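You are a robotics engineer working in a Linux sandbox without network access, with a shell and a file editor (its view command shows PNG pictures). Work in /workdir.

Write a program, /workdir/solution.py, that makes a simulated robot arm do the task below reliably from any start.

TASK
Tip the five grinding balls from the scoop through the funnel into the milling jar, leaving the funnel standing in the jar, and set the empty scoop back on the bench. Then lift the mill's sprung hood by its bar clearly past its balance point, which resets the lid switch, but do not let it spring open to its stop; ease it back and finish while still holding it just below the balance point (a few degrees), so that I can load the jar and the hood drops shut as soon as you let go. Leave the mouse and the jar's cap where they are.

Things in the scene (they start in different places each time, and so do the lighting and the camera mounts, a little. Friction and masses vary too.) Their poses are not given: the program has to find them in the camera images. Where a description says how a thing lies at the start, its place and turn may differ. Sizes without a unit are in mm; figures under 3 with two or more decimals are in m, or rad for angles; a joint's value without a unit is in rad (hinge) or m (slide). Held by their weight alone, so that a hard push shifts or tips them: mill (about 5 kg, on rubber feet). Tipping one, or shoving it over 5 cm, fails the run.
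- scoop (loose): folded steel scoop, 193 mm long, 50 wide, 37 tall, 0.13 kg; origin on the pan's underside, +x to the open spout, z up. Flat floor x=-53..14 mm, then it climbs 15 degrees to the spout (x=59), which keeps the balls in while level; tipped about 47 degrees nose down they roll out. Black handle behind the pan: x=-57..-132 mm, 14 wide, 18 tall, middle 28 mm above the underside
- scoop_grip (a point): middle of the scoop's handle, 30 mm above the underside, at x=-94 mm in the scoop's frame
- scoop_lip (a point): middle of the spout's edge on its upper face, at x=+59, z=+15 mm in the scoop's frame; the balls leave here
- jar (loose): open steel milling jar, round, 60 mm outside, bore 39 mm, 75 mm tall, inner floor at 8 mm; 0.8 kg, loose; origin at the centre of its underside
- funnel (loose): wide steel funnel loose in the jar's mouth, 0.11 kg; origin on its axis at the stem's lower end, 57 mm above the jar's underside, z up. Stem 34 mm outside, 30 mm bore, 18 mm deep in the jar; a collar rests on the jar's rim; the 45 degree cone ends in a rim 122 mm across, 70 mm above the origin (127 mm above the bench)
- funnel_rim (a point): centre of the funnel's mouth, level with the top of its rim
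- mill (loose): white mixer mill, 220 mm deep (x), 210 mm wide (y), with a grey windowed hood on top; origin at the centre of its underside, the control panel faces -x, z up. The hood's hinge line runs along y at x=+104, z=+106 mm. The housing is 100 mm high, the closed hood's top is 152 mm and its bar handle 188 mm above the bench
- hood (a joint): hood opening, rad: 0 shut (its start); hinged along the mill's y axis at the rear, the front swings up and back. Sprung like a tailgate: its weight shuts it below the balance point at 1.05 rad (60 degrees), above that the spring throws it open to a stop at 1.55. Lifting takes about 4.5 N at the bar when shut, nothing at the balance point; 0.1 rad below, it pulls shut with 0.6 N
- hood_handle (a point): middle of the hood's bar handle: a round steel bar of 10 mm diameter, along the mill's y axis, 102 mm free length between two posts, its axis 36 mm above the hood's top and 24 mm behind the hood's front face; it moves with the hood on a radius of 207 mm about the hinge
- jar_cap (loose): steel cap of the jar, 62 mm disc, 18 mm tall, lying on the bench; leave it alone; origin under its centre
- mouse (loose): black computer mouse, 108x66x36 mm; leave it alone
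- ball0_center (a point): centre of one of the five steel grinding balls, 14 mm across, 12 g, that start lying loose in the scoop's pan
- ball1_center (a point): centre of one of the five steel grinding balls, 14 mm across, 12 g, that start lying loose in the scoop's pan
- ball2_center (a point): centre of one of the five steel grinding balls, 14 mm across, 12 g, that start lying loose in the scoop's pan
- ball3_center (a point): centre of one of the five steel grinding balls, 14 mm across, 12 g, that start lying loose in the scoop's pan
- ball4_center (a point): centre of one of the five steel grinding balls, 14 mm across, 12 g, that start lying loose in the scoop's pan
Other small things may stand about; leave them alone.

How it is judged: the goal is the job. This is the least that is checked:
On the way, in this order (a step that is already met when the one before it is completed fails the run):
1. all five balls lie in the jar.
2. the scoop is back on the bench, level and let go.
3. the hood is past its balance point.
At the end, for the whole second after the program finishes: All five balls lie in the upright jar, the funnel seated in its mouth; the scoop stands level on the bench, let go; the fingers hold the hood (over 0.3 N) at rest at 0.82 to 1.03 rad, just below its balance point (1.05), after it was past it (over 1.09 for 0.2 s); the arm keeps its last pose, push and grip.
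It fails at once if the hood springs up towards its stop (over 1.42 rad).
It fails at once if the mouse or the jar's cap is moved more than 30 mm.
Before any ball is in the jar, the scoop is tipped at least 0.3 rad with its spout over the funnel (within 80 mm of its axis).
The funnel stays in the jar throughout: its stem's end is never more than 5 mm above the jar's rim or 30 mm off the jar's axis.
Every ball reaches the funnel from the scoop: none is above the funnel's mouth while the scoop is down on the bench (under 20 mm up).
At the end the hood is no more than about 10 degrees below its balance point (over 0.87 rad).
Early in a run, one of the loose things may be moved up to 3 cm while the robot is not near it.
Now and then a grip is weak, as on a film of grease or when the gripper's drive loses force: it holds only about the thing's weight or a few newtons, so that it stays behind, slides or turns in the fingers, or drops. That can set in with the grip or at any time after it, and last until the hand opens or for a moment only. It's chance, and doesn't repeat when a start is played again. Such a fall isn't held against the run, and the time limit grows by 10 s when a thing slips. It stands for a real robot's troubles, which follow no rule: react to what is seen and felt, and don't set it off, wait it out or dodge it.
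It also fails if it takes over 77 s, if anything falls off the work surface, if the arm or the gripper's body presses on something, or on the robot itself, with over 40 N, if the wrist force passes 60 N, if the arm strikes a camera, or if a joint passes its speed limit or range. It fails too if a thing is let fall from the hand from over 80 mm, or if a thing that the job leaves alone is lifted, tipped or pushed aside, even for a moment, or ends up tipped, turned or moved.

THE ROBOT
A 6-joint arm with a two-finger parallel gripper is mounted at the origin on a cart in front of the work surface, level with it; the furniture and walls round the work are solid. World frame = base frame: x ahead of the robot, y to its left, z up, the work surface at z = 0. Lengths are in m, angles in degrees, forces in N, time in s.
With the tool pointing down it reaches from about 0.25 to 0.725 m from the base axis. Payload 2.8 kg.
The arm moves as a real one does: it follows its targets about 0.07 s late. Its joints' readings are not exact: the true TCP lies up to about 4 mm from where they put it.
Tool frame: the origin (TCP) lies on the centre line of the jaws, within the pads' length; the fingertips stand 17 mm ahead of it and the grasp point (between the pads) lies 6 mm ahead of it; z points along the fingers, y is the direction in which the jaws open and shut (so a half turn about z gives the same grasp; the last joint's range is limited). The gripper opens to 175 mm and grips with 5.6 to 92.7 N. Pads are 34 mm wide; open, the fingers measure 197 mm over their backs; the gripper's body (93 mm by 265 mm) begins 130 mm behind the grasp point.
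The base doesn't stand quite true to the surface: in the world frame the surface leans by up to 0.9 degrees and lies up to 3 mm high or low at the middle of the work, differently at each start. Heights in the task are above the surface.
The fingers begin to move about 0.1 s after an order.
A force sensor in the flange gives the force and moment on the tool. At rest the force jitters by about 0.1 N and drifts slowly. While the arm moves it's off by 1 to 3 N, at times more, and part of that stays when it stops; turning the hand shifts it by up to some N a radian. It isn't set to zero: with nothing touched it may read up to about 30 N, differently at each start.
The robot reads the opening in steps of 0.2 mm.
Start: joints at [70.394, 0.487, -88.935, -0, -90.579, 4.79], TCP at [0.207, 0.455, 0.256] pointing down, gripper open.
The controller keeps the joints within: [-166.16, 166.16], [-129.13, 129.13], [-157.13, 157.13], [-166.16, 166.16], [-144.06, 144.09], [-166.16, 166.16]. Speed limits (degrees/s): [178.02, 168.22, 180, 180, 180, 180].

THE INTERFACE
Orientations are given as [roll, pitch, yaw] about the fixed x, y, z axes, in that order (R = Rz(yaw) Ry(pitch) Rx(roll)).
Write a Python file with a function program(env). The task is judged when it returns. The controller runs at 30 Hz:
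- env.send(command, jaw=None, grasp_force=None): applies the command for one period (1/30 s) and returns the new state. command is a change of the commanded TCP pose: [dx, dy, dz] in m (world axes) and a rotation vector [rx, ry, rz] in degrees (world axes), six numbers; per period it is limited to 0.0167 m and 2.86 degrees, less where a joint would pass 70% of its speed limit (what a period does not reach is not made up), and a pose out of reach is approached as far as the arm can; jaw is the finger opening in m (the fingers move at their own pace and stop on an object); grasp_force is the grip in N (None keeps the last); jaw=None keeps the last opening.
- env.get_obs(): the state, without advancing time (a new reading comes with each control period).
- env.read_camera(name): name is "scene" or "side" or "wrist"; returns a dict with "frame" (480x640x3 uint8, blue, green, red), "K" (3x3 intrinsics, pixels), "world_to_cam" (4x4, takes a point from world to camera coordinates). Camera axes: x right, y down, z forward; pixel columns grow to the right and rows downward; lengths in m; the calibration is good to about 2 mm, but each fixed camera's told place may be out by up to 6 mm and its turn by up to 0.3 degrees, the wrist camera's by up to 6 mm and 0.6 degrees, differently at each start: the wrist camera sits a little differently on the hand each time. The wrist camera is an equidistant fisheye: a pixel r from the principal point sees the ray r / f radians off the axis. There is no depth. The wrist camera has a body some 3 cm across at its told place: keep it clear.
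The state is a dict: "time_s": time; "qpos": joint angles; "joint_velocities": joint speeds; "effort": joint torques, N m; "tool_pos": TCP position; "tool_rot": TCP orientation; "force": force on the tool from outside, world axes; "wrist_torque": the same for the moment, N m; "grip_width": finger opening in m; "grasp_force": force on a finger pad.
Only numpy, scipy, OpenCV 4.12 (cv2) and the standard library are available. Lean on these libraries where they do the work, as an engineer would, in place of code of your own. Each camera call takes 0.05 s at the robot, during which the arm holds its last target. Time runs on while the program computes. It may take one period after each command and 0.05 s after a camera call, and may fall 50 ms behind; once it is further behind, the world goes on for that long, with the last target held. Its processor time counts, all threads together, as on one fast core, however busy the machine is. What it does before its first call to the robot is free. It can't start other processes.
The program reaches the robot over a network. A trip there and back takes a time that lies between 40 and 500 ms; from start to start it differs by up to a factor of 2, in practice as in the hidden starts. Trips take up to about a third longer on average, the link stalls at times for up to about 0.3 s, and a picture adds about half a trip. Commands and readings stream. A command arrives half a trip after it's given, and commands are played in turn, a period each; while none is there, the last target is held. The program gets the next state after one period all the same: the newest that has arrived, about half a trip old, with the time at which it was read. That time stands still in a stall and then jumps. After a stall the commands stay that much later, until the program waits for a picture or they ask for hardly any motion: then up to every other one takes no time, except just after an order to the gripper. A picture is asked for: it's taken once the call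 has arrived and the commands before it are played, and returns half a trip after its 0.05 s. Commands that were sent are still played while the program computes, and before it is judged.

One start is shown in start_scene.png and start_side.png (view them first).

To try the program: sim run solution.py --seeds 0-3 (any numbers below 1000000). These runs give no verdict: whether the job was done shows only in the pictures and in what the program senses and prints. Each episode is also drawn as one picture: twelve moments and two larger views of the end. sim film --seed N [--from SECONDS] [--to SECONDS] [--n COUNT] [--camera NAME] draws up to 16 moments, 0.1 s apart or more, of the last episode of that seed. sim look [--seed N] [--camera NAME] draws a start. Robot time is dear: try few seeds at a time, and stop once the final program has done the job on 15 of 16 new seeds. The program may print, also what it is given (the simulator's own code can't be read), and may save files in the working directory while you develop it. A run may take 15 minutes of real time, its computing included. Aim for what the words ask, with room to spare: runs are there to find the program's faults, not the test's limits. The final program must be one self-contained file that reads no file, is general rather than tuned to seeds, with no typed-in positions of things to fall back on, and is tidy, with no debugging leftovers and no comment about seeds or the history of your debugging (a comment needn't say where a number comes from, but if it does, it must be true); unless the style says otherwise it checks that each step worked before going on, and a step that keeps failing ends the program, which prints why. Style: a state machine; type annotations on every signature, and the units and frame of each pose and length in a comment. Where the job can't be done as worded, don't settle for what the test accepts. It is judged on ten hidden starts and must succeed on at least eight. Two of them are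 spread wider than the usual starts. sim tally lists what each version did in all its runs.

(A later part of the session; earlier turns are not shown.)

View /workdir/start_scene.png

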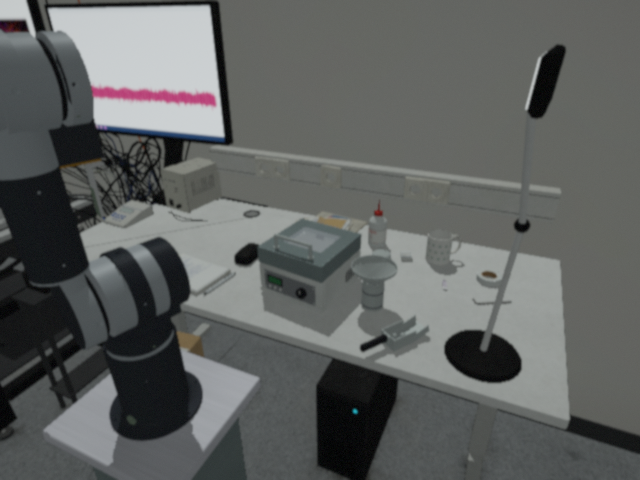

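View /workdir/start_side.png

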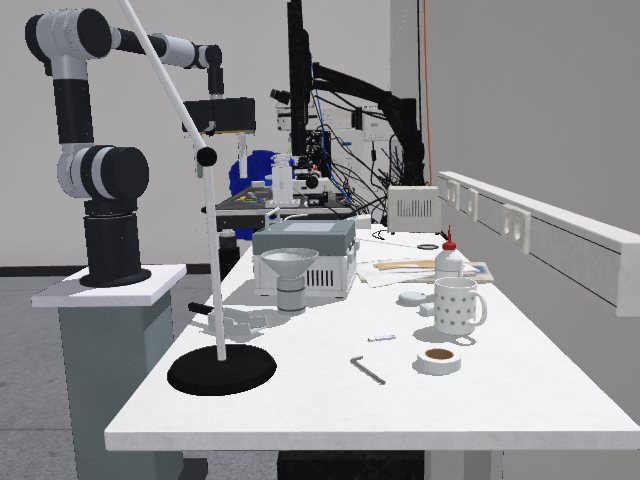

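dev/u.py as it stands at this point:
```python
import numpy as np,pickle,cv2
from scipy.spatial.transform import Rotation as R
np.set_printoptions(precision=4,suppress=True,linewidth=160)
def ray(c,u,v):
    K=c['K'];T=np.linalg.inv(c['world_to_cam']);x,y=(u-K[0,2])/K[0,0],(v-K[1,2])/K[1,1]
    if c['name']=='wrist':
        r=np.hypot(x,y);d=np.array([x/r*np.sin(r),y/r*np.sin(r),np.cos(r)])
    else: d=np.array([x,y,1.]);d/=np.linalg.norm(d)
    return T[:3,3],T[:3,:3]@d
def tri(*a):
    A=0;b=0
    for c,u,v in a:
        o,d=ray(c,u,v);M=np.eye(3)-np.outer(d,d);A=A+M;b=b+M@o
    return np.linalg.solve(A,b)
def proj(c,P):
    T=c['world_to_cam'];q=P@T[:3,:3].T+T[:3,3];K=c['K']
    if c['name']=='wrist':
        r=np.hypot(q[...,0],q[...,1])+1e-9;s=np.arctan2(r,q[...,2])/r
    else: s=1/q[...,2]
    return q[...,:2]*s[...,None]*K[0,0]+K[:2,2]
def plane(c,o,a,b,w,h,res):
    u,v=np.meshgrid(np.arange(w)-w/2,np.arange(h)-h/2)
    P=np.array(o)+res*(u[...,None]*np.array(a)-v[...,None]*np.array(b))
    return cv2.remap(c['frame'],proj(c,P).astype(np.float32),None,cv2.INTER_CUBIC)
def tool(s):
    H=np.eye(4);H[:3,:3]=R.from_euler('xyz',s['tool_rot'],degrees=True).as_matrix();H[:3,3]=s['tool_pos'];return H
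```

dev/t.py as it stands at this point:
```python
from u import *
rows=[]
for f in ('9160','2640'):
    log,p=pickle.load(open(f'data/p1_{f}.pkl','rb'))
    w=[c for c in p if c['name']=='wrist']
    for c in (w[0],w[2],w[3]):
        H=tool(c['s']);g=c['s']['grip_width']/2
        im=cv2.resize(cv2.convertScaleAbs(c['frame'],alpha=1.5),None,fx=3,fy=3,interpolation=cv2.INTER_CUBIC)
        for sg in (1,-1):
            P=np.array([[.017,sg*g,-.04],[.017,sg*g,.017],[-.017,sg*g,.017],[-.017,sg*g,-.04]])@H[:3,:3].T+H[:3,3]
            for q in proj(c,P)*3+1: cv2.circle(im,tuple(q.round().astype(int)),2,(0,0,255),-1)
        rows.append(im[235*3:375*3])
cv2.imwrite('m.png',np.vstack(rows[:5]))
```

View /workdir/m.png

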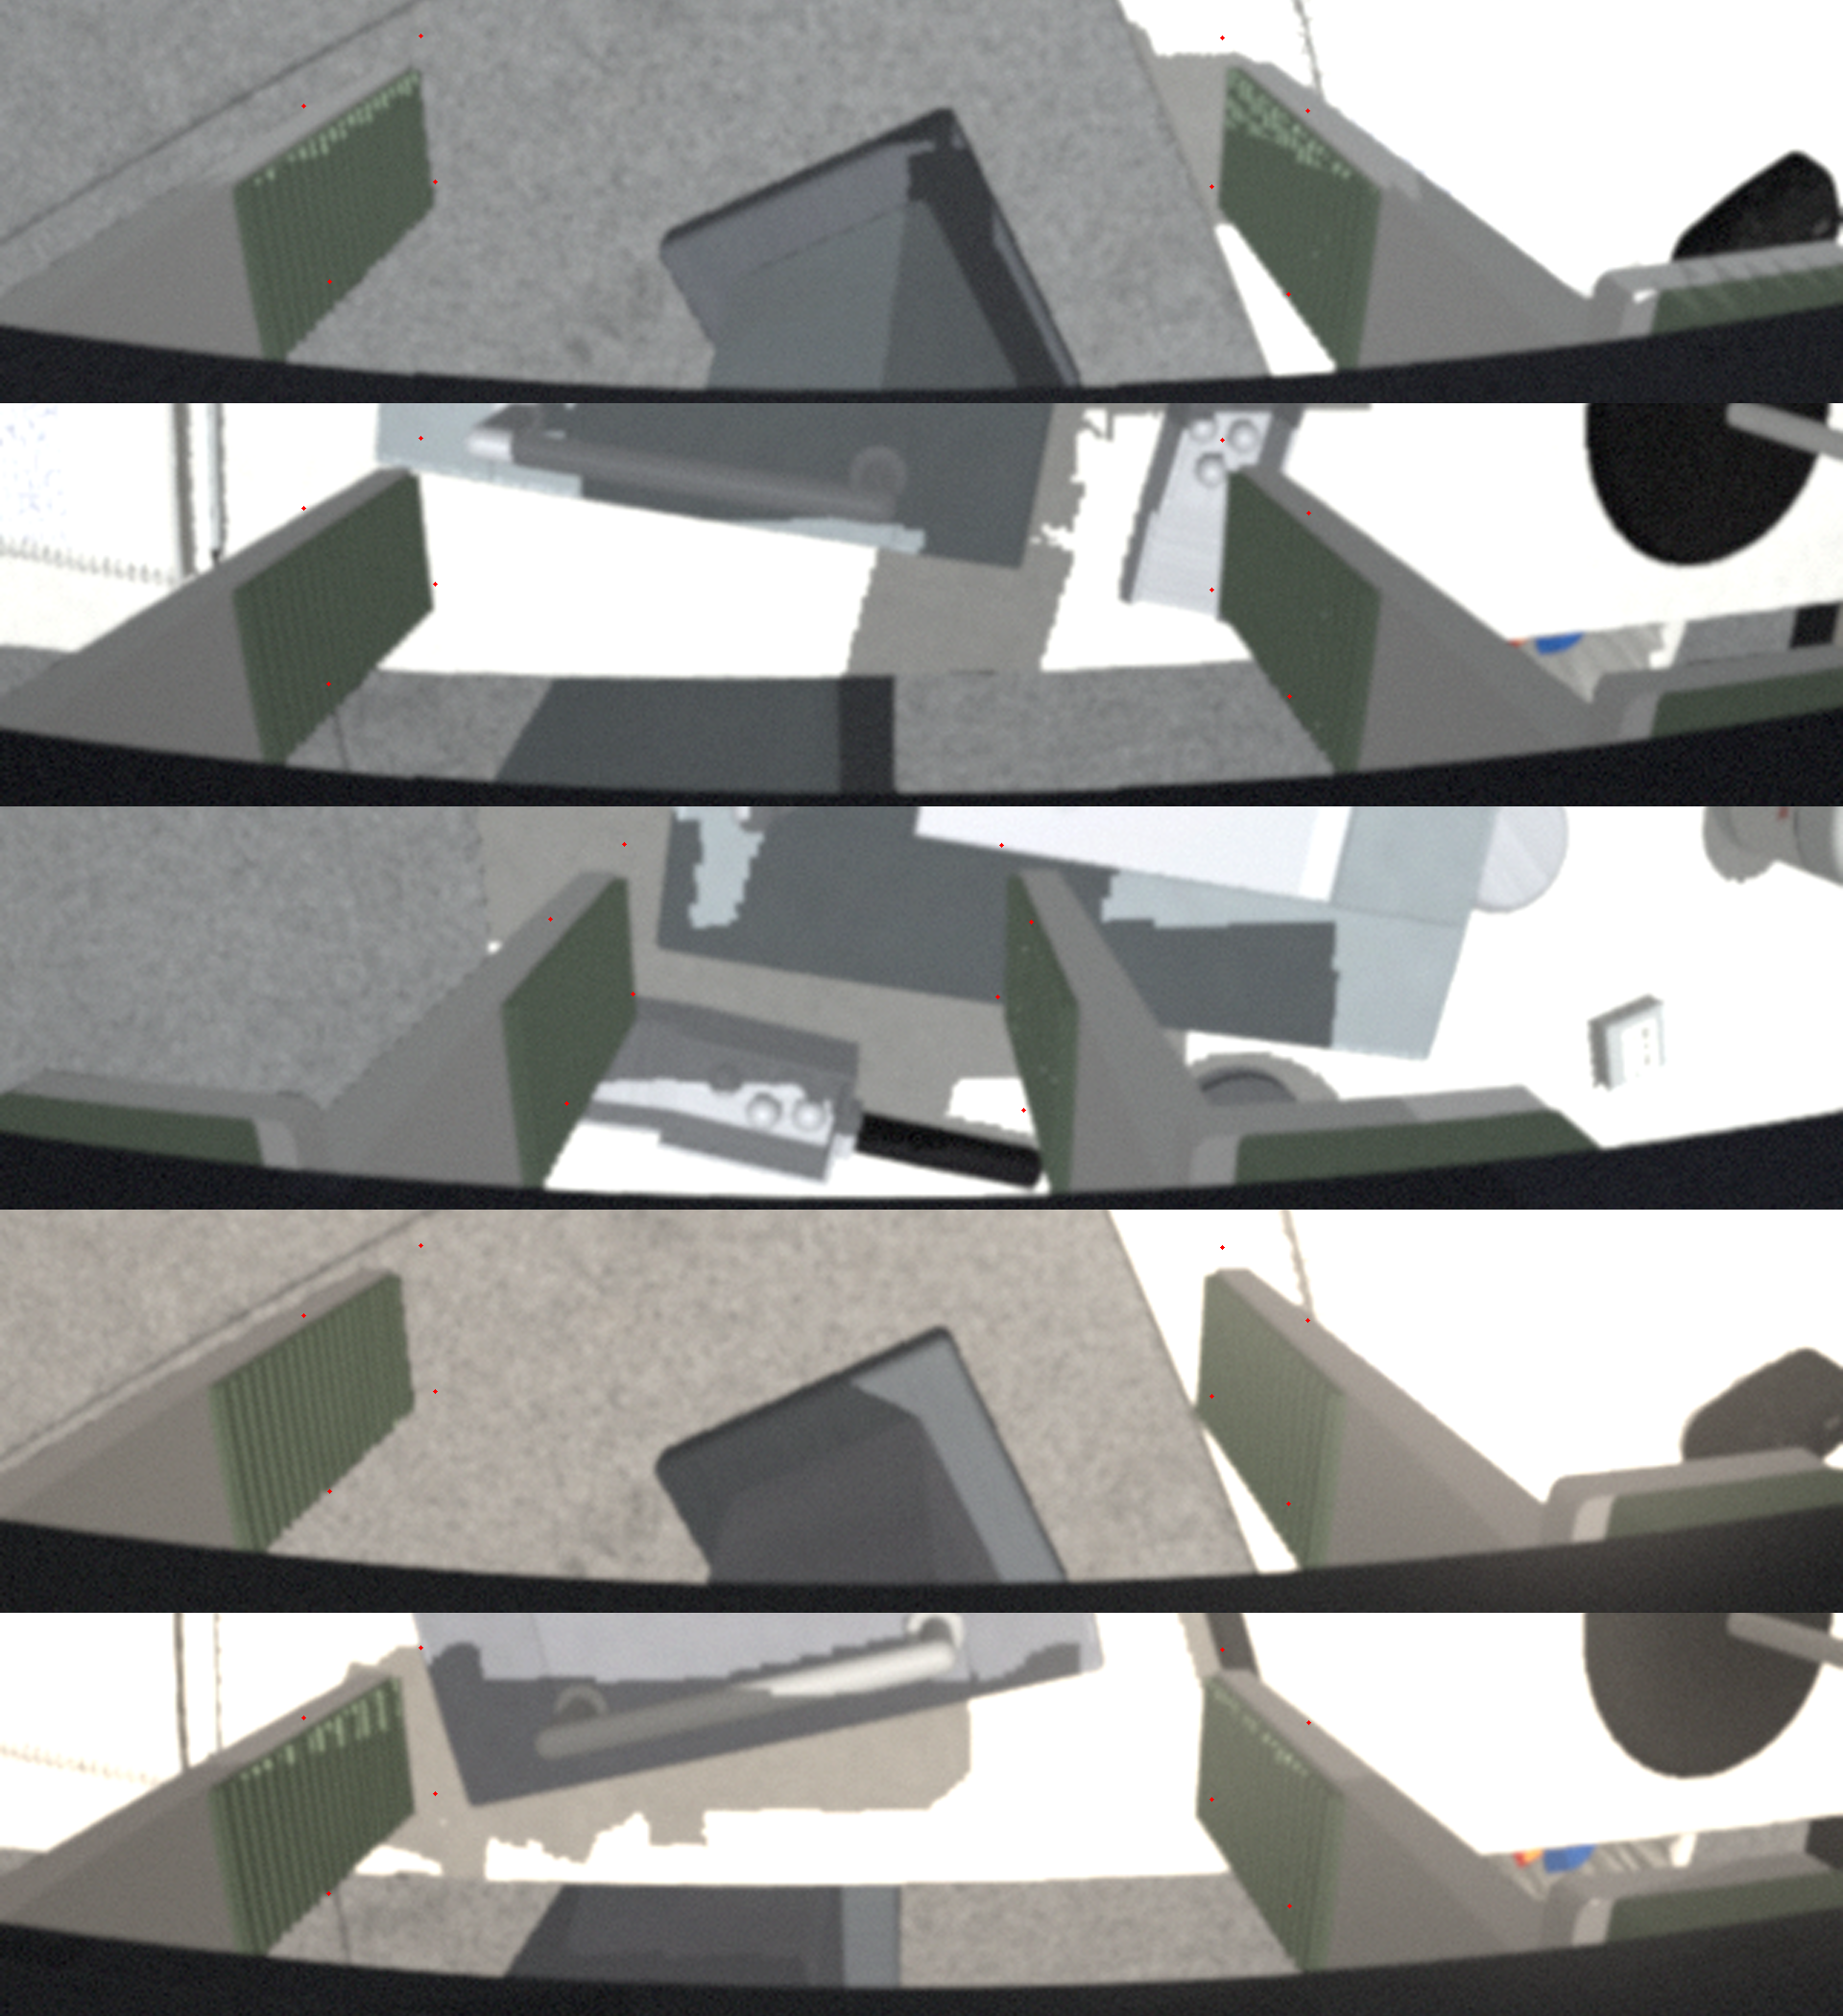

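```bash
cd /workdir; cat > dev/a_vision.py <<'E'
"""Pour the grinding balls into the milling jar, then hold the mill's hood just below balance.

Lengths are in m, angles in rad, forces in N and times in s unless a comment says otherwise.
A pose is a 4x4 matrix that takes points from a thing's own frame to the world (base) frame.
The frames of the tool, scoop, jar and mill are those of the task description.
"""
from __future__ import annotations

from enum import Enum, auto
from typing import Any, Callable, Iterator, NamedTuple, Sequence

import cv2
import numpy as np
from numpy.typing import ArrayLike
from scipy.optimize import least_squares
from scipy.spatial.transform import Rotation

Array = np.ndarray
DEG = np.pi / 180
PERIOD = 1 / 30

# Hand: m, tool frame.
TIP_Z = 0.017
PAD_ROOT_Z = -0.061
PAD_HALF_WIDTH = 0.017
FINGER_THICKNESS = 0.011
BODY_Z = -0.124
BODY_HALF_X, BODY_HALF_Y = 0.0465, 0.1325

# Scoop: m, scoop frame.
LIP = np.array([0.059, 0.0, 0.015])
HANDLE_MID_X = -0.094
WALL_TOP = 0.030

# Funnel: m, jar frame.
RIM_RADIUS, RIM_Z = 0.061, 0.127
THROAT_RADIUS, THROAT_Z = 0.015, 0.082

# Mill: m, mill frame.
HOOD_TOP = 0.152
HINGE = np.array([0.104, 0.0, 0.106])
BAR = np.array([-0.086, 0.0, 0.188])


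# ---------------------------------------------------------------- geometry

def shift(x: float, y: float, z: float) -> Array:
    """Pure translation, m."""
    pose = np.eye(4)
    pose[:3, 3] = x, y, z
    return pose


def turn(axis: str, angle: ArrayLike) -> Array:
    """Pure rotation about one axis; an array of angles gives a stack of poses."""
    angle = np.asarray(angle, float)
    i, j = {"x": (1, 2), "y": (2, 0), "z": (0, 1)}[axis]
    pose = np.zeros(angle.shape + (4, 4)) + np.eye(4)
    pose[..., i, i] = pose[..., j, j] = np.cos(angle)
    pose[..., j, i] = np.sin(angle)
    pose[..., i, j] = -pose[..., j, i]
    return pose


def from_vector(vector: Array) -> Array:
    """Pose from a translation (m) followed by a rotation vector (rad)."""
    pose = shift(*vector[:3])
    pose[:3, :3] = Rotation.from_rotvec(vector[3:]).as_matrix()
    return pose


def transform(pose: Array, points: ArrayLike) -> Array:
    """Apply one pose to points (..., 3), m."""
    return np.asarray(points) @ pose[:3, :3].T + pose[:3, 3]


def heading(pose: Array) -> float:
    """Direction of a pose's x axis about the world's z axis."""
    return float(np.arctan2(pose[1, 0], pose[0, 0]))


def wrap(angle: ArrayLike) -> Array:
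    return (np.asarray(angle) + np.pi) % (2 * np.pi) - np.pi


def lattice(xs: ArrayLike, ys: ArrayLike, zs: ArrayLike) -> Array:
    """All combinations of the coordinates, as points (n, 3)."""
    return np.stack(np.meshgrid(xs, ys, zs), -1).reshape(-1, 3)


# ---------------------------------------------------------------- edge models
# An edge model has one row per sample: a point (m) and a tangent in the thing's frame, and
# a polarity: +1 or -1 if the picture brightens or darkens across the edge, 0 if it may do either.

def polyline(corners: Sequence[ArrayLike], spacing: float, polarity: float = 0) -> Array:
    rows = []
    for a, b in zip(np.array(corners[:-1]), np.array(corners[1:])):
        length = np.linalg.norm(b - a)
        count = max(2, round(length / spacing))
        rows += [np.r_[a + (b - a) * (k + 0.5) / count, (b - a) / length, polarity]
                 for k in range(count)]
    return np.array(rows)


def rectangle(x0: float, x1: float, half_y: float, z: float, spacing: float,
              polarity: float = 0) -> Array:
    """Level rectangle; seen from above, polarity +1 means darker inside."""
    corners = [(x0, -half_y, z), (x1, -half_y, z), (x1, half_y, z), (x0, half_y, z)]
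    return polyline(corners + corners[:1], spacing, polarity)


def circle(radius: float, z: float, count: int) -> Array:
    angle = np.linspace(0, 2 * np.pi, count, endpoint=False)
    c, s, zero = np.cos(angle), np.sin(angle), np.zeros(count)
    return np.c_[radius * c, radius * s, zero + z, -s, c, zero, zero]


def pad_edges(opening: float) -> Array:
    """Outlines of both finger pads in the tool frame, for a jaw opening in m."""
    outline = [(PAD_HALF_WIDTH, PAD_ROOT_Z), (PAD_HALF_WIDTH, TIP_Z), (-PAD_HALF_WIDTH, TIP_Z),
               (-PAD_HALF_WIDTH, PAD_ROOT_Z), (PAD_HALF_WIDTH, PAD_ROOT_Z)]
    return np.vstack([polyline([(x, side * opening / 2, z) for x, z in outline], 0.003, -side)
                      for side in (1, -1)])


HOOD_EDGES = np.vstack([rectangle(-0.110, 0.110, 0.105, HOOD_TOP, 0.010),
                        rectangle(-0.049, 0.065, 0.064, HOOD_TOP, 0.006, -1)])
FUNNEL_EDGES = np.vstack([circle(RIM_RADIUS, RIM_Z, 60), circle(THROAT_RADIUS, THROAT_Z, 20)])
SCOOP_EDGES = np.vstack([
    rectangle(-0.132, -0.057, 0.007, 0.033, 0.004, 1),
    polyline([(0.014, 0.025, WALL_TOP), (-0.054, 0.025, WALL_TOP),
              (-0.054, -0.025, WALL_TOP), (0.014, -0.025, WALL_TOP)], 0.005),
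    polyline([(0.014, 0.025, WALL_TOP), (0.055, 0.025, WALL_TOP)], 0.005),
    polyline([(0.014, -0.025, WALL_TOP), (0.055, -0.025, WALL_TOP)], 0.005),
    polyline([LIP - (0, 0.02, 0), LIP + (0, 0.02, 0)], 0.004)])


# ---------------------------------------------------------------- vision

def sample(image: Array, pixels: Array) -> Array:
    """Bilinear lookup at pixel positions (rows, columns, 2); 0 outside the image."""
    return cv2.remap(image, pixels.astype(np.float32), None, cv2.INTER_LINEAR)


class View:
    """One wrist picture, with the camera's and the tool's pose in the world."""

    def __init__(self, frame: Array, intrinsics: Array, camera: Array, tool: Array,
                 opening: float) -> None:
        self.frame, self.intrinsics, self.camera = frame, intrinsics, camera
        self.tool, self.opening = tool, opening
        self.world_to_camera = np.linalg.inv(camera)
        grey = cv2.cvtColor(frame, cv2.COLOR_BGR2GRAY).astype(np.float32)
        self.shade = np.log(cv2.GaussianBlur(grey, (0, 0), 0.7) + 15)
        self.clear = self._unblocked_pixels()

    def project(self, points: Array) -> Array:
        """World points (m) to pixels of the equidistant fisheye."""
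        local = transform(self.world_to_camera, points)
        off_axis = np.hypot(local[..., 0], local[..., 1]) + 1e-9
        scale = self.intrinsics[0, 0] * np.arctan2(off_axis, local[..., 2]) / off_axis
        return local[..., :2] * scale[..., None] + self.intrinsics[:2, 2]

    def _unblocked_pixels(self) -> Array:
        """1 where the picture shows the scene, 0 where it shows the hand."""
        mask = np.zeros(self.shade.shape, np.float32)
        mask[3:-3, 3:-3] = 1
        half = self.opening / 2
        parts = [lattice([-0.05, BODY_HALF_X], [y, y + 0.03], [BODY_Z, BODY_Z - 0.03])
                 for y in np.arange(-0.135, 0.13, 0.03)]
        for side in (1, -1):
            parts.append(lattice([-0.019, 0.019], side * (half + np.array([-0.001, 0.013])),
                                 [BODY_Z, -0.06, TIP_Z + 0.002]))
            parts.append(lattice([-0.03, 0.033], side * (half + np.array([0, 0.035, 0.07])),
                                 [BODY_Z, BODY_Z + 0.012]))
        for part in parts:
            outline = self.project(transform(self.tool, part)).round().astype(np.int32)
            cv2.fillConvexPoly(mask, cv2.convexHull(outline), 0)
        return mask

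    def top_down(self, z: float, step: float, reach: float = 0.42) -> tuple[Array, Array, Array]:
        """World points, shade and validity of a grid below the camera on the plane at height z."""
        ticks = np.arange(-reach, reach, step)
        points = lattice(self.camera[0, 3] + ticks, self.camera[1, 3] + ticks, [z])
        points = points.reshape(len(ticks), len(ticks), 3)
        pixels = self.project(points)
        return points, sample(self.shade, pixels), sample(self.clear, pixels) > 0.99


class Fit(NamedTuple):
    pose: Array  # world frame
    support: float  # share of the model's samples that lie on an edge in the picture


def nearest_edges(view: View, image: Array, clear: Array, model: Array, pose: Array,
                  reach: int) -> tuple[Array, Array, Array]:
    """Search reach pixels across each model edge; gives edge pixels, normals and a found flag."""
    pixels = view.project(transform(pose, model[:, :3]))
    along = view.project(transform(pose, model[:, :3] + 1e-4 * model[:, 3:6])) - pixels
    normals = along[:, ::-1] * (-1, 1) / np.linalg.norm(along, axis=1, keepdims=True)
    steps = np.arange(-reach - 1, reach + 1.25, 0.25)
    line = pixels[:, None] + steps[:, None] * normals[:, None]
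    profile, valid = sample(image, line), sample(clear, line) > 0.99
    slope = (profile[:, 6:] - profile[:, :-6]) * (valid[:, 6:] & valid[:, :-6])
    slope = np.where(model[:, 6:] == 0, np.abs(slope), slope * model[:, 6:])
    inner, steps = slope[:, 1:-1], steps[4:-4]
    peaks = np.where((inner >= slope[:, :-2]) & (inner > slope[:, 2:]) & (inner > 0.03), inner, 0)
    merit = np.sqrt(peaks) * np.exp(-0.5 * (steps / reach) ** 2)
    return pixels + steps[merit.argmax(1), None] * normals, normals, merit.max(1) > 0


def fit_edges(view: View, model: Array, guess: Array, spread: ArrayLike,
              reaches: Sequence[int] = (6, 3, 2), image: Array | None = None) -> Fit:
    """Refine a pose so that the model's edges fall on the picture's.

    spread is the guess's uncertainty along (m) and about (rad) its own axes; 0 fixes an axis.
    """
    clear = view.clear if image is None else np.ones_like(view.clear)
    image = view.shade if image is None else image
    axes = np.diag(spread)[np.asarray(spread) > 0]
    change, pose = np.zeros(len(axes)), guess
    for reach in reaches:
        edges, normals, found = nearest_edges(view, image, clear, model, pose, reach)

        def misfit(trial: Array) -> Array:
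            pixels = view.project(transform(guess @ from_vector(trial @ axes), model[:, :3]))
            gap = ((pixels - edges) * normals).sum(1) * found
            scale = reach / 4
            return np.r_[np.sign(gap) * scale * np.sqrt(np.log1p((gap / scale) ** 2)), trial]

        change = least_squares(misfit, change, max_nfev=6, ftol=1e-3).x
        pose = guess @ from_vector(change @ axes)
    return Fit(pose, float(nearest_edges(view, image, clear, model, pose, 1)[2].mean()))


def fit_pads(view: View) -> Fit:
    """Pose of the tool as the camera sees it, from the outlines of the green pads."""
    blue, green, red = cv2.split(cv2.GaussianBlur(view.frame.astype(np.float32), (0, 0), 1.2))
    greenness = 4 * (2 * green - red - blue) / (blue + green + red + 45)
    return fit_edges(view, pad_edges(view.opening), view.tool, [0.005] * 3 + [0.003] * 3,
                     (20, 10, 4, 2), greenness)


def edge_map(shade: Array, valid: Array) -> tuple[Array, Array]:
    """Gradient of a top-down picture along world x and y, scaled to at most unit length."""
    inside = cv2.erode(valid.astype(np.uint8), np.ones((3, 3), np.uint8))
    gx, gy = (cv2.Sobel(shade, -1, dx, 1 - dx) * inside for dx in (1, 0))
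    size = np.hypot(gx, gy) + 0.25
    return gx / size, gy / size


def match_edges(gradient: tuple[Array, Array], model: Array, cells: Array, yaw: float,
                step: float) -> Array:
    """How well a level model, turned by yaw, matches a top-down edge map at each cell."""
    rotation = turn("z", yaw)[:2, :2]
    where = (cells[:, None] + model[:, :2] @ rotation.T / step).astype(np.float32)
    tx, ty = (model[:, 3:5] @ rotation.T).T.astype(np.float32)
    gx, gy = sample(gradient[0], where), sample(gradient[1], where)
    across = gx * ty - gy * tx
    across = np.where(model[:, 6] == 0, np.abs(across), across * model[:, 6].astype(np.float32))
    return (across - 0.5 * np.abs(gx * tx + gy * ty)).mean(1)


def strongest_cells(score: Array, count: int, apart: int) -> Array:
    """(column, row) of the highest local maxima of a map."""
    rows, columns = np.nonzero((score == cv2.dilate(score, np.ones((apart, apart)))) & (score > 0))
    best = np.argsort(-score[rows, columns])[:count]
    return np.c_[columns[best], rows[best]]


def correlate(image: Array, offsets: Array, weights: ArrayLike) -> Array:
    """At each cell, the weighted sum of the image at the given (column, row) offsets."""
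    cells = offsets.round().astype(int)
    half = np.abs(cells).max()
    kernel = np.zeros((2 * half + 1, 2 * half + 1), np.float32)
    np.add.at(kernel, (cells[:, 1] + half, cells[:, 0] + half), weights)
    return cv2.filter2D(image, -1, kernel, borderType=cv2.BORDER_CONSTANT)


def best_fit(fits: Sequence[Fit], least_support: float) -> Array | None:
    best = max(fits, key=lambda fit: fit.support, default=None)
    return best.pose if best is not None and best.support >= least_support else None


def find_mill(view: View) -> Array | None:
    """World pose of the mill, from its shut hood's outline and bright window."""
    step = 0.004  # m per cell
    points, shade, valid = view.top_down(HOOD_TOP, step)
    gx, gy = edge_map(shade, valid)
    window = HOOD_EDGES[HOOD_EDGES[:, 6] != 0]
    guesses = []
    for yaw in np.arange(-45, 45, 5) * DEG:
        rotation = turn("z", yaw)[:2, :2]
        offsets, tangents = window[:, :2] @ rotation.T / step, window[:, 3:5] @ rotation.T
        score = correlate(gy, offsets, tangents[:, 0]) - correlate(gx, offsets, tangents[:, 1])
        _, top, _, (column, row) = cv2.minMaxLoc(score)
        guesses.append((top, shift(*points[row, column, :2], 0) @ turn("z", yaw)))
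    guess = max(guesses, key=lambda entry: entry[0])[1]
    middle = window[:, 0].mean()
    quarters = [guess @ shift(middle, 0, 0) @ turn("z", k * np.pi / 2) @ shift(-middle, 0, 0)
                for k in (0, 1, -1)]
    return best_fit([fit_edges(view, HOOD_EDGES, pose, [0.01, 0.01, 0.004, 0, 0, 0.1], (8, 4, 2))
                     for pose in quarters if pose[0, 0] > 0.2], 0.5)


def find_jar(view: View, bench_z: float) -> Array | None:
    """World pose of the jar, from the funnel's rim and throat."""
    step = 0.003  # m per cell
    points, shade, valid = view.top_down(bench_z + RIM_Z, step)
    gx, gy = edge_map(shade, valid)
    rim = circle(RIM_RADIUS, 0, 120)
    offsets, (c, s) = rim[:, :2] / step, rim[:, :2].T / RIM_RADIUS
    score = (correlate(gx * gx - gy * gy, offsets, c * c - s * s)
             + correlate(gx * gy, offsets, 4 * c * s))
    return best_fit([fit_edges(view, FUNNEL_EDGES, shift(*points[row, column, :2], bench_z),
                               [0.01, 0.01, 0.002, 0, 0, 0])
                     for column, row in strongest_cells(score, 3, 9)], 0.5)


def find_scoop(view: View, bench_z: float) -> Array | None:
    """World pose of the scoop standing on the bench, from its dark handle and its outline."""
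    step = 0.0025  # m per cell
    points, shade, valid = view.top_down(bench_z + WALL_TOP, step)
    gradient = edge_map(shade, valid)
    narrow_dark = cv2.morphologyEx(shade, cv2.MORPH_BLACKHAT, np.ones((15, 15))) * valid
    seeds = strongest_cells(cv2.GaussianBlur(narrow_dark, (0, 0), 6), 4, 15)
    around = lattice(np.arange(-9, 10), np.arange(-9, 10), [0])[:, :2]
    cells = (seeds[:, None] + around).reshape(-1, 2).clip(0, len(shade) - 1)
    cells = cells[narrow_dark[cells[:, 1], cells[:, 0]] > 0.25]
    if len(cells) == 0:
        return None
    model = SCOOP_EDGES[::2] - np.r_[HANDLE_MID_X, np.zeros(6)]
    guesses = []
    for yaw in np.arange(0, 360, 4) * DEG:
        spine = np.linspace(-0.032, 0.032, 7)[:, None] * (np.cos(yaw), np.sin(yaw)) / step
        darkness = np.sort(sample(narrow_dark, cells[:, None] + spine))[:, 1]
        likely = darkness > 0.2
        if likely.any():
            score = (match_edges(gradient, model, cells[likely], yaw, step)
                     + 0.2 * darkness[likely].clip(0, 1))
            column, row = cells[likely][score.argmax()]
            guesses.append((score.max(), shift(*points[row, column, :2], bench_z)
                            @ turn("z", yaw) @ shift(-HANDLE_MID_X, 0, 0)))
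    guesses.sort(key=lambda entry: -entry[0])
    return best_fit([fit_edges(view, SCOOP_EDGES, pose, [0.01, 0.01, 0.003, 0, 0, 0.1])
                     for _, pose in guesses[:3]], 0.4)

E
cat > dev/v.py <<'E'
import sys,pickle,time
sys.path.insert(0,'dev')
import a_vision as A
from a_vision import *
from u import tool
_b=A.best_fit
def bf(f,l): print('   supports',[round(x.support,2) for x in f],end=' ');return _b(f,l)
A.best_fit=bf
def draw(im,v,m,pose,k,col=(0,0,255)):
    if pose is None: return
    for q in (v.project(transform(pose,m[:,:3]))+.5)*k-.5: cv2.circle(im,tuple(q.round().astype(int)),1,col,-1)
E
cat > dev/t.py <<'E'
from v import *
rows=[]
for f in ('9160','2640'):
    log,p=pickle.load(open(f'data/p1_{f}.pkl','rb'))
    w=[c for c in p if c['name']=='wrist']
    told=np.linalg.inv(w[0]['world_to_cam']@tool(w[0]['s']));ims=[];mount=None
    for c in (w[0],w[2],w[3],w[4]):
        cam=np.linalg.inv(c['world_to_cam']);T=cam@np.linalg.inv(told)
        v=View(c['frame'],c['K'],cam,T,c['s']['grip_width']);ft=fit_pads(v);d=np.linalg.inv(T)@ft.pose
        print('pads',ft.support,d[:3,3]*1e3,Rotation.from_matrix(d[:3,:3]).as_rotvec(degrees=True))
        if mount is None: mount=np.linalg.inv(ft.pose)@cam;continue
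        v=View(c['frame'],c['K'],T@mount,T,c['s']['grip_width'])
        im=c['frame'].copy();im[v.clear==0,0]+=60;im=cv2.resize(im,None,fx=1.5,fy=1.5)
        draw(im,v,pad_edges(v.opening),T,1.5)
        for fn,m in ((find_mill,HOOD_EDGES),(lambda v:find_jar(v,0),FUNNEL_EDGES),(lambda v:find_scoop(v,0),SCOOP_EDGES)):
            t=time.process_time();P=fn(v);print(round(time.process_time()-t,2),None if P is None else (P[:3,3],heading(P)/DEG));draw(im,v,m,P,1.5)
        ims.append(im[:570])
    rows.append(np.vstack(ims))
cv2.imwrite('m.png',np.hstack(rows))
E
OMP_NUM_THREADS=1 python3 dev/t.py
```

View /workdir/m.png

```text
pads 0.5743243243243243 [-4.5825  1.9497 -8.7155] [-0.0006 -0.0537 -0.1628]
pads 0.6283783783783784 [-4.6237  1.7876 -8.9486] [ 0.0795 -0.0805 -0.2532]
   supports [0.87] 0.07 (array([ 0.5299, -0.1284, -0.0064]), -9.654670670381714)
   supports [0.46, 0.65, 0.15] 0.04 (array([ 0.4548, -0.4834,  0.0023]), 0.0)
   supports [0.52, 0.35, 0.36] 0.06 (array([ 0.3991, -0.3117, -0.0005]), 167.57082443939973)
pads 0.7162162162162162 [ -2.9531   2.1545 -13.1948] [ 0.1483 -0.0073  0.228 ]
   supports [0.67] 0.07 (array([ 0.5293, -0.1321, -0.0075]), -9.527977438264372)
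   supports [0.15, 0.19, 0.14] 0.03 None
   supports [0.25, 0.22, 0.27] 0.05 None
pads 0.23648648648648649 [-7.8782 -1.8271 -0.366 ] [0.104  0.0278 0.0416]
   supports [0.71] 0.07 (array([ 0.5326, -0.1304, -0.0063]), -9.846185303876352)
   supports [0.38, 0.28, 0.16] 0.03 None
   supports [0.37, 0.35, 0.3] 0.06 None
pads 0.6148648648648649 [-3.7475 -3.0824 -7.4893] [-0.0261 -0.0688 -0.1123]
pads 0.6554054054054054 [-3.7454 -3.2885 -8.032 ] [-0.0622 -0.0801 -0.1866]
   supports [0.7] 0.07 (array([ 0.5218, -0.1181, -0.0089]), 13.01022916541459)
   supports [0.62, 0.31, 0.14] 0.04 (array([ 0.5841, -0.4003, -0.0058]), 0.0)
   supports [0.62, 0.76, 0.67] 0.05 (array([ 0.523 , -0.2809,  0.002 ]), 20.361507393374765)
pads 0.5337837837837838 [ -2.1169  -3.0246 -13.0846] [ 0.0377 -0.028   0.1555]
   supports [0.7] 0.07 (array([ 0.5211, -0.1211, -0.0091]), 12.733503625147863)
   supports [0.23, 0.11, 0.23] 0.03 None
   supports [0.34, 0.35, 0.3] 0.04 None
pads 0.25 [-6.4233 -6.9801 -2.2095] [-0.0598 -0.0149  0.0231]
   supports [0.7, 0.34] 0.08 (array([ 0.5252, -0.1204, -0.0094]), 12.91446359964774)
   supports [0.14, 0.11, 0.17] 0.03 None
   supports [0.25, 0.25, 0.26] 0.04 None
```

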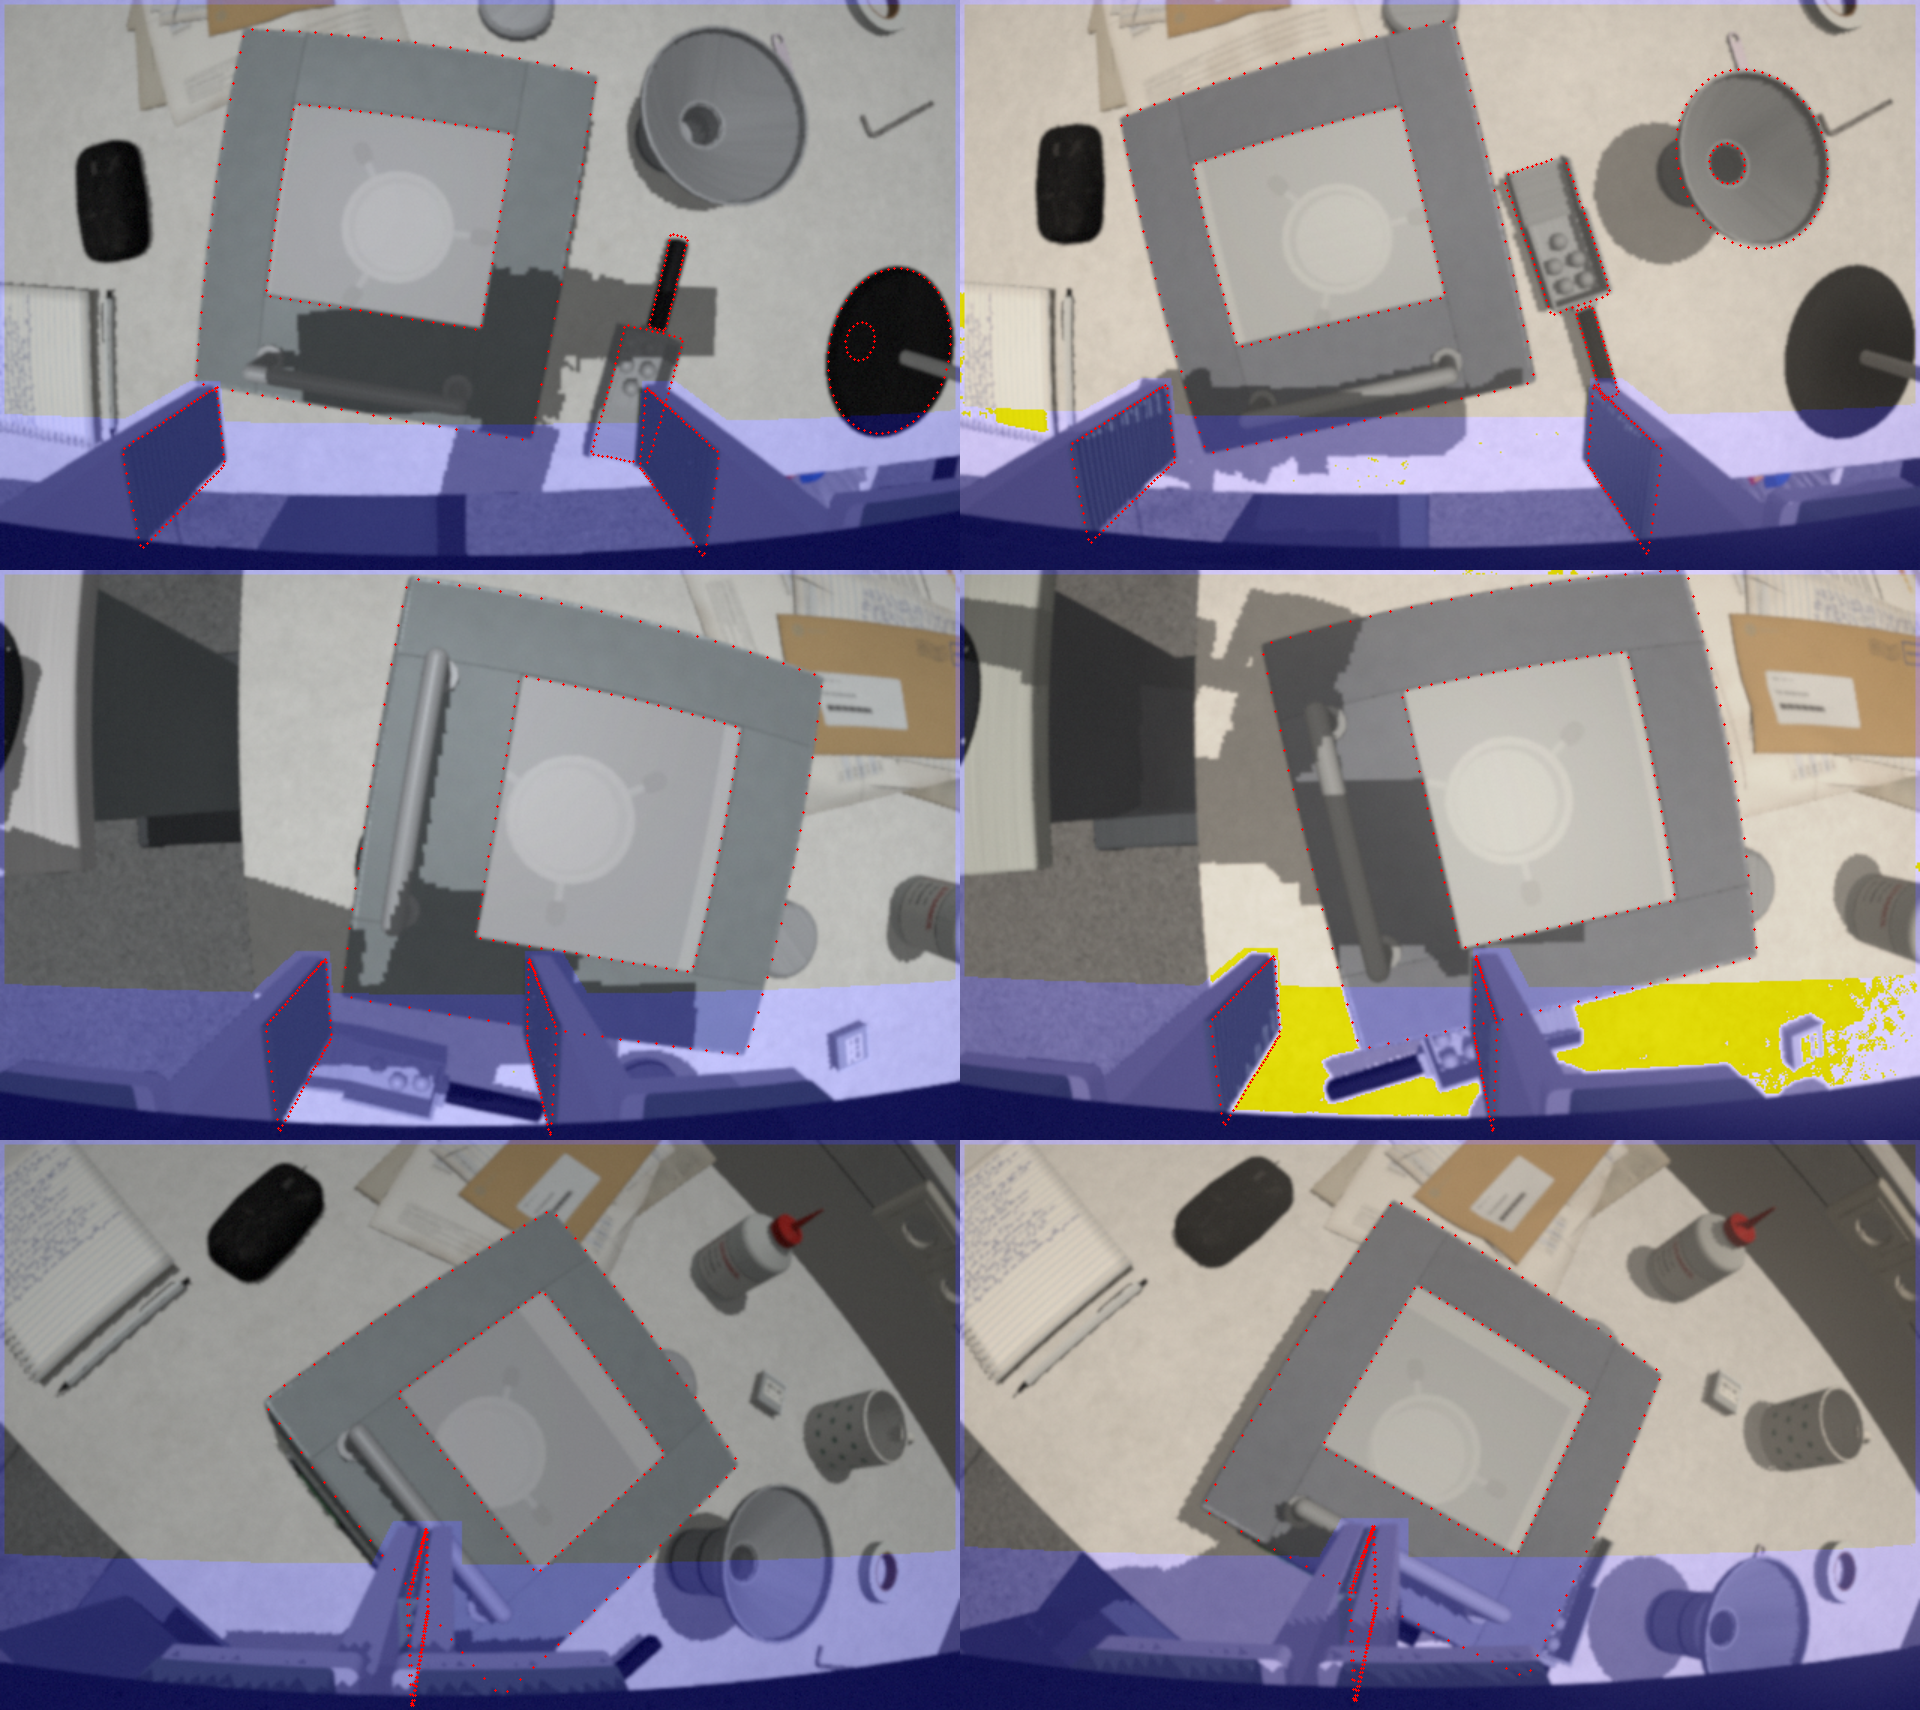

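```bash
cd /workdir; mkdir -p data/w; for s in $(seq 100 139); do f=$(sim look --seed $s --camera wrist | awk '{print $2}'); cp $f data/w/$s.png; done
cat > dev/t.py <<'E'
from v import *
import glob
log,p=pickle.load(open(f'data/p1_9160.pkl','rb'))
w=[c for c in p if c['name']=='wrist']
told=np.linalg.inv(w[0]['world_to_cam']@tool(w[0]['s']));K=w[0]['K']
o=[]
for f in sorted(glob.glob('data/w/*.png')):
    v=View(cv2.imread(f),K,told,np.eye(4),.1749+.003);ft=fit_pads(v);d=ft.pose
    o.append(np.r_[ft.support,d[:3,3]*1e3,Rotation.from_matrix(d[:3,:3]).as_rotvec(degrees=True)])
o=np.array(o);print(o.round(2));print(o.mean(0),o.std(0))
I=[cv2.resize(cv2.imread(f)[:400],None,fx=.5,fy=.5) for f in sorted(glob.glob('data/w/*.png'))]
cv2.imwrite('m.png',np.vstack([np.hstack(I[k:k+5]) for k in range(0,40,5)]))
E
OMP_NUM_THREADS=1 python3 dev/t.py
```

View /workdir/m.png

```text
[[ 0.66 -5.51 -0.4  -5.2   0.03  0.02  0.07]
 [ 0.61 -5.    0.79 -6.62  0.07 -0.05 -0.29]
 [ 0.52  0.63 -0.45  0.54  0.05 -0.01 -0.23]
 [ 0.55 -4.6   2.76 -4.6   0.01 -0.03  0.03]
 [ 0.67 -4.74 -1.15 -5.68 -0.02  0.01 -0.11]
 [ 0.5  -1.2   6.15 -3.83  0.04  0.03 -0.11]
 [ 0.61 -1.61  0.4  -7.21  0.01 -0.01  0.03]
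 [ 0.53 -1.58  1.43 -3.31  0.05  0.04 -0.31]
 [ 0.66 -5.52 -0.69 -1.53  0.   -0.    0.17]
 [ 0.51 -0.12  5.62 -5.49  0.01  0.05  0.23]
 [ 0.68 -4.89  0.23 -7.99 -0.01  0.06  0.02]
 [ 0.61 -3.92  1.34 -5.27  0.07 -0.   -0.24]
 [ 0.64 -1.12  3.63 -6.28  0.03  0.02 -0.24]
 [ 0.49  3.12  1.1  -5.29  0.01  0.    0.06]
 [ 0.58 -3.37  0.13 -2.    0.02  0.04 -0.11]
 [ 0.52  1.56 -0.54  0.41  0.03  0.15  0.07]
 [ 0.6   3.58 -3.15 -4.43 -0.02  0.07  0.25]
 [ 0.57  0.57  0.66  0.27  0.    0.03  0.08]
 [ 0.61 -1.44 -1.98 -2.93 -0.02 -0.05  0.14]
 [ 0.66 -8.08  1.43 -7.18  0.02 -0.03  0.15]
 [ 0.55 -0.58 -3.   -3.33  0.02  0.05  0.12]
 [ 0.61  1.49  3.67 -7.01  0.02  0.02 -0.21]
 [ 0.66 -3.17  0.73 -1.48 -0.03  0.04  0.16]
 [ 0.78 -2.47 -0.63 -6.93  0.03  0.04 -0.21]
 [ 0.55 -5.16  0.71 -2.28 -0.02  0.05 -0.31]
 [ 0.54 -1.77  1.9  -6.01  0.01 -0.04  0.07]
 [ 0.66 -2.68 -1.47 -4.16 -0.03  0.08 -0.12]
 [ 0.61 -3.4  -2.04 -2.42 -0.01  0.02 -0.1 ]
 [ 0.44  2.67  3.18 -4.88 -0.04  0.03  0.05]
 [ 0.63 -4.33 -2.48 -3.01  0.01 -0.05  0.03]
 [ 0.55 -4.62  5.51 -3.53  0.06  0.01 -0.32]
 [ 0.64  0.67 -1.21 -1.58 -0.03  0.08  0.02]
 [ 0.68 -1.84  1.98 -7.13  0.03 -0.03 -0.04]
 [ 0.59  2.34 -0.13 -7.29  0.03  0.12  0.13]
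 [ 0.61  1.44 -4.03 -2.42 -0.04 -0.01  0.19]
 [ 0.64 -3.12 -1.85  0.43 -0.03 -0.02  0.  ]
 [ 0.57 -0.11 -4.97 -2.74 -0.02 -0.02 -0.02]
 [ 0.51  3.95  2.14 -4.37 -0.03  0.1   0.15]
 [ 0.59  0.66 -7.46 -5.46 -0.03  0.03 -0.  ]
 [ 0.68 -5.11 -0.89 -6.62 -0.05  0.02  0.01]]
[ 0.597  -1.7093  0.1744 -4.1468  0.0055  0.0217 -0.0192] [0.0668 2.9219 2.7611 2.3625 0.0316 0.046  0.1604]
```

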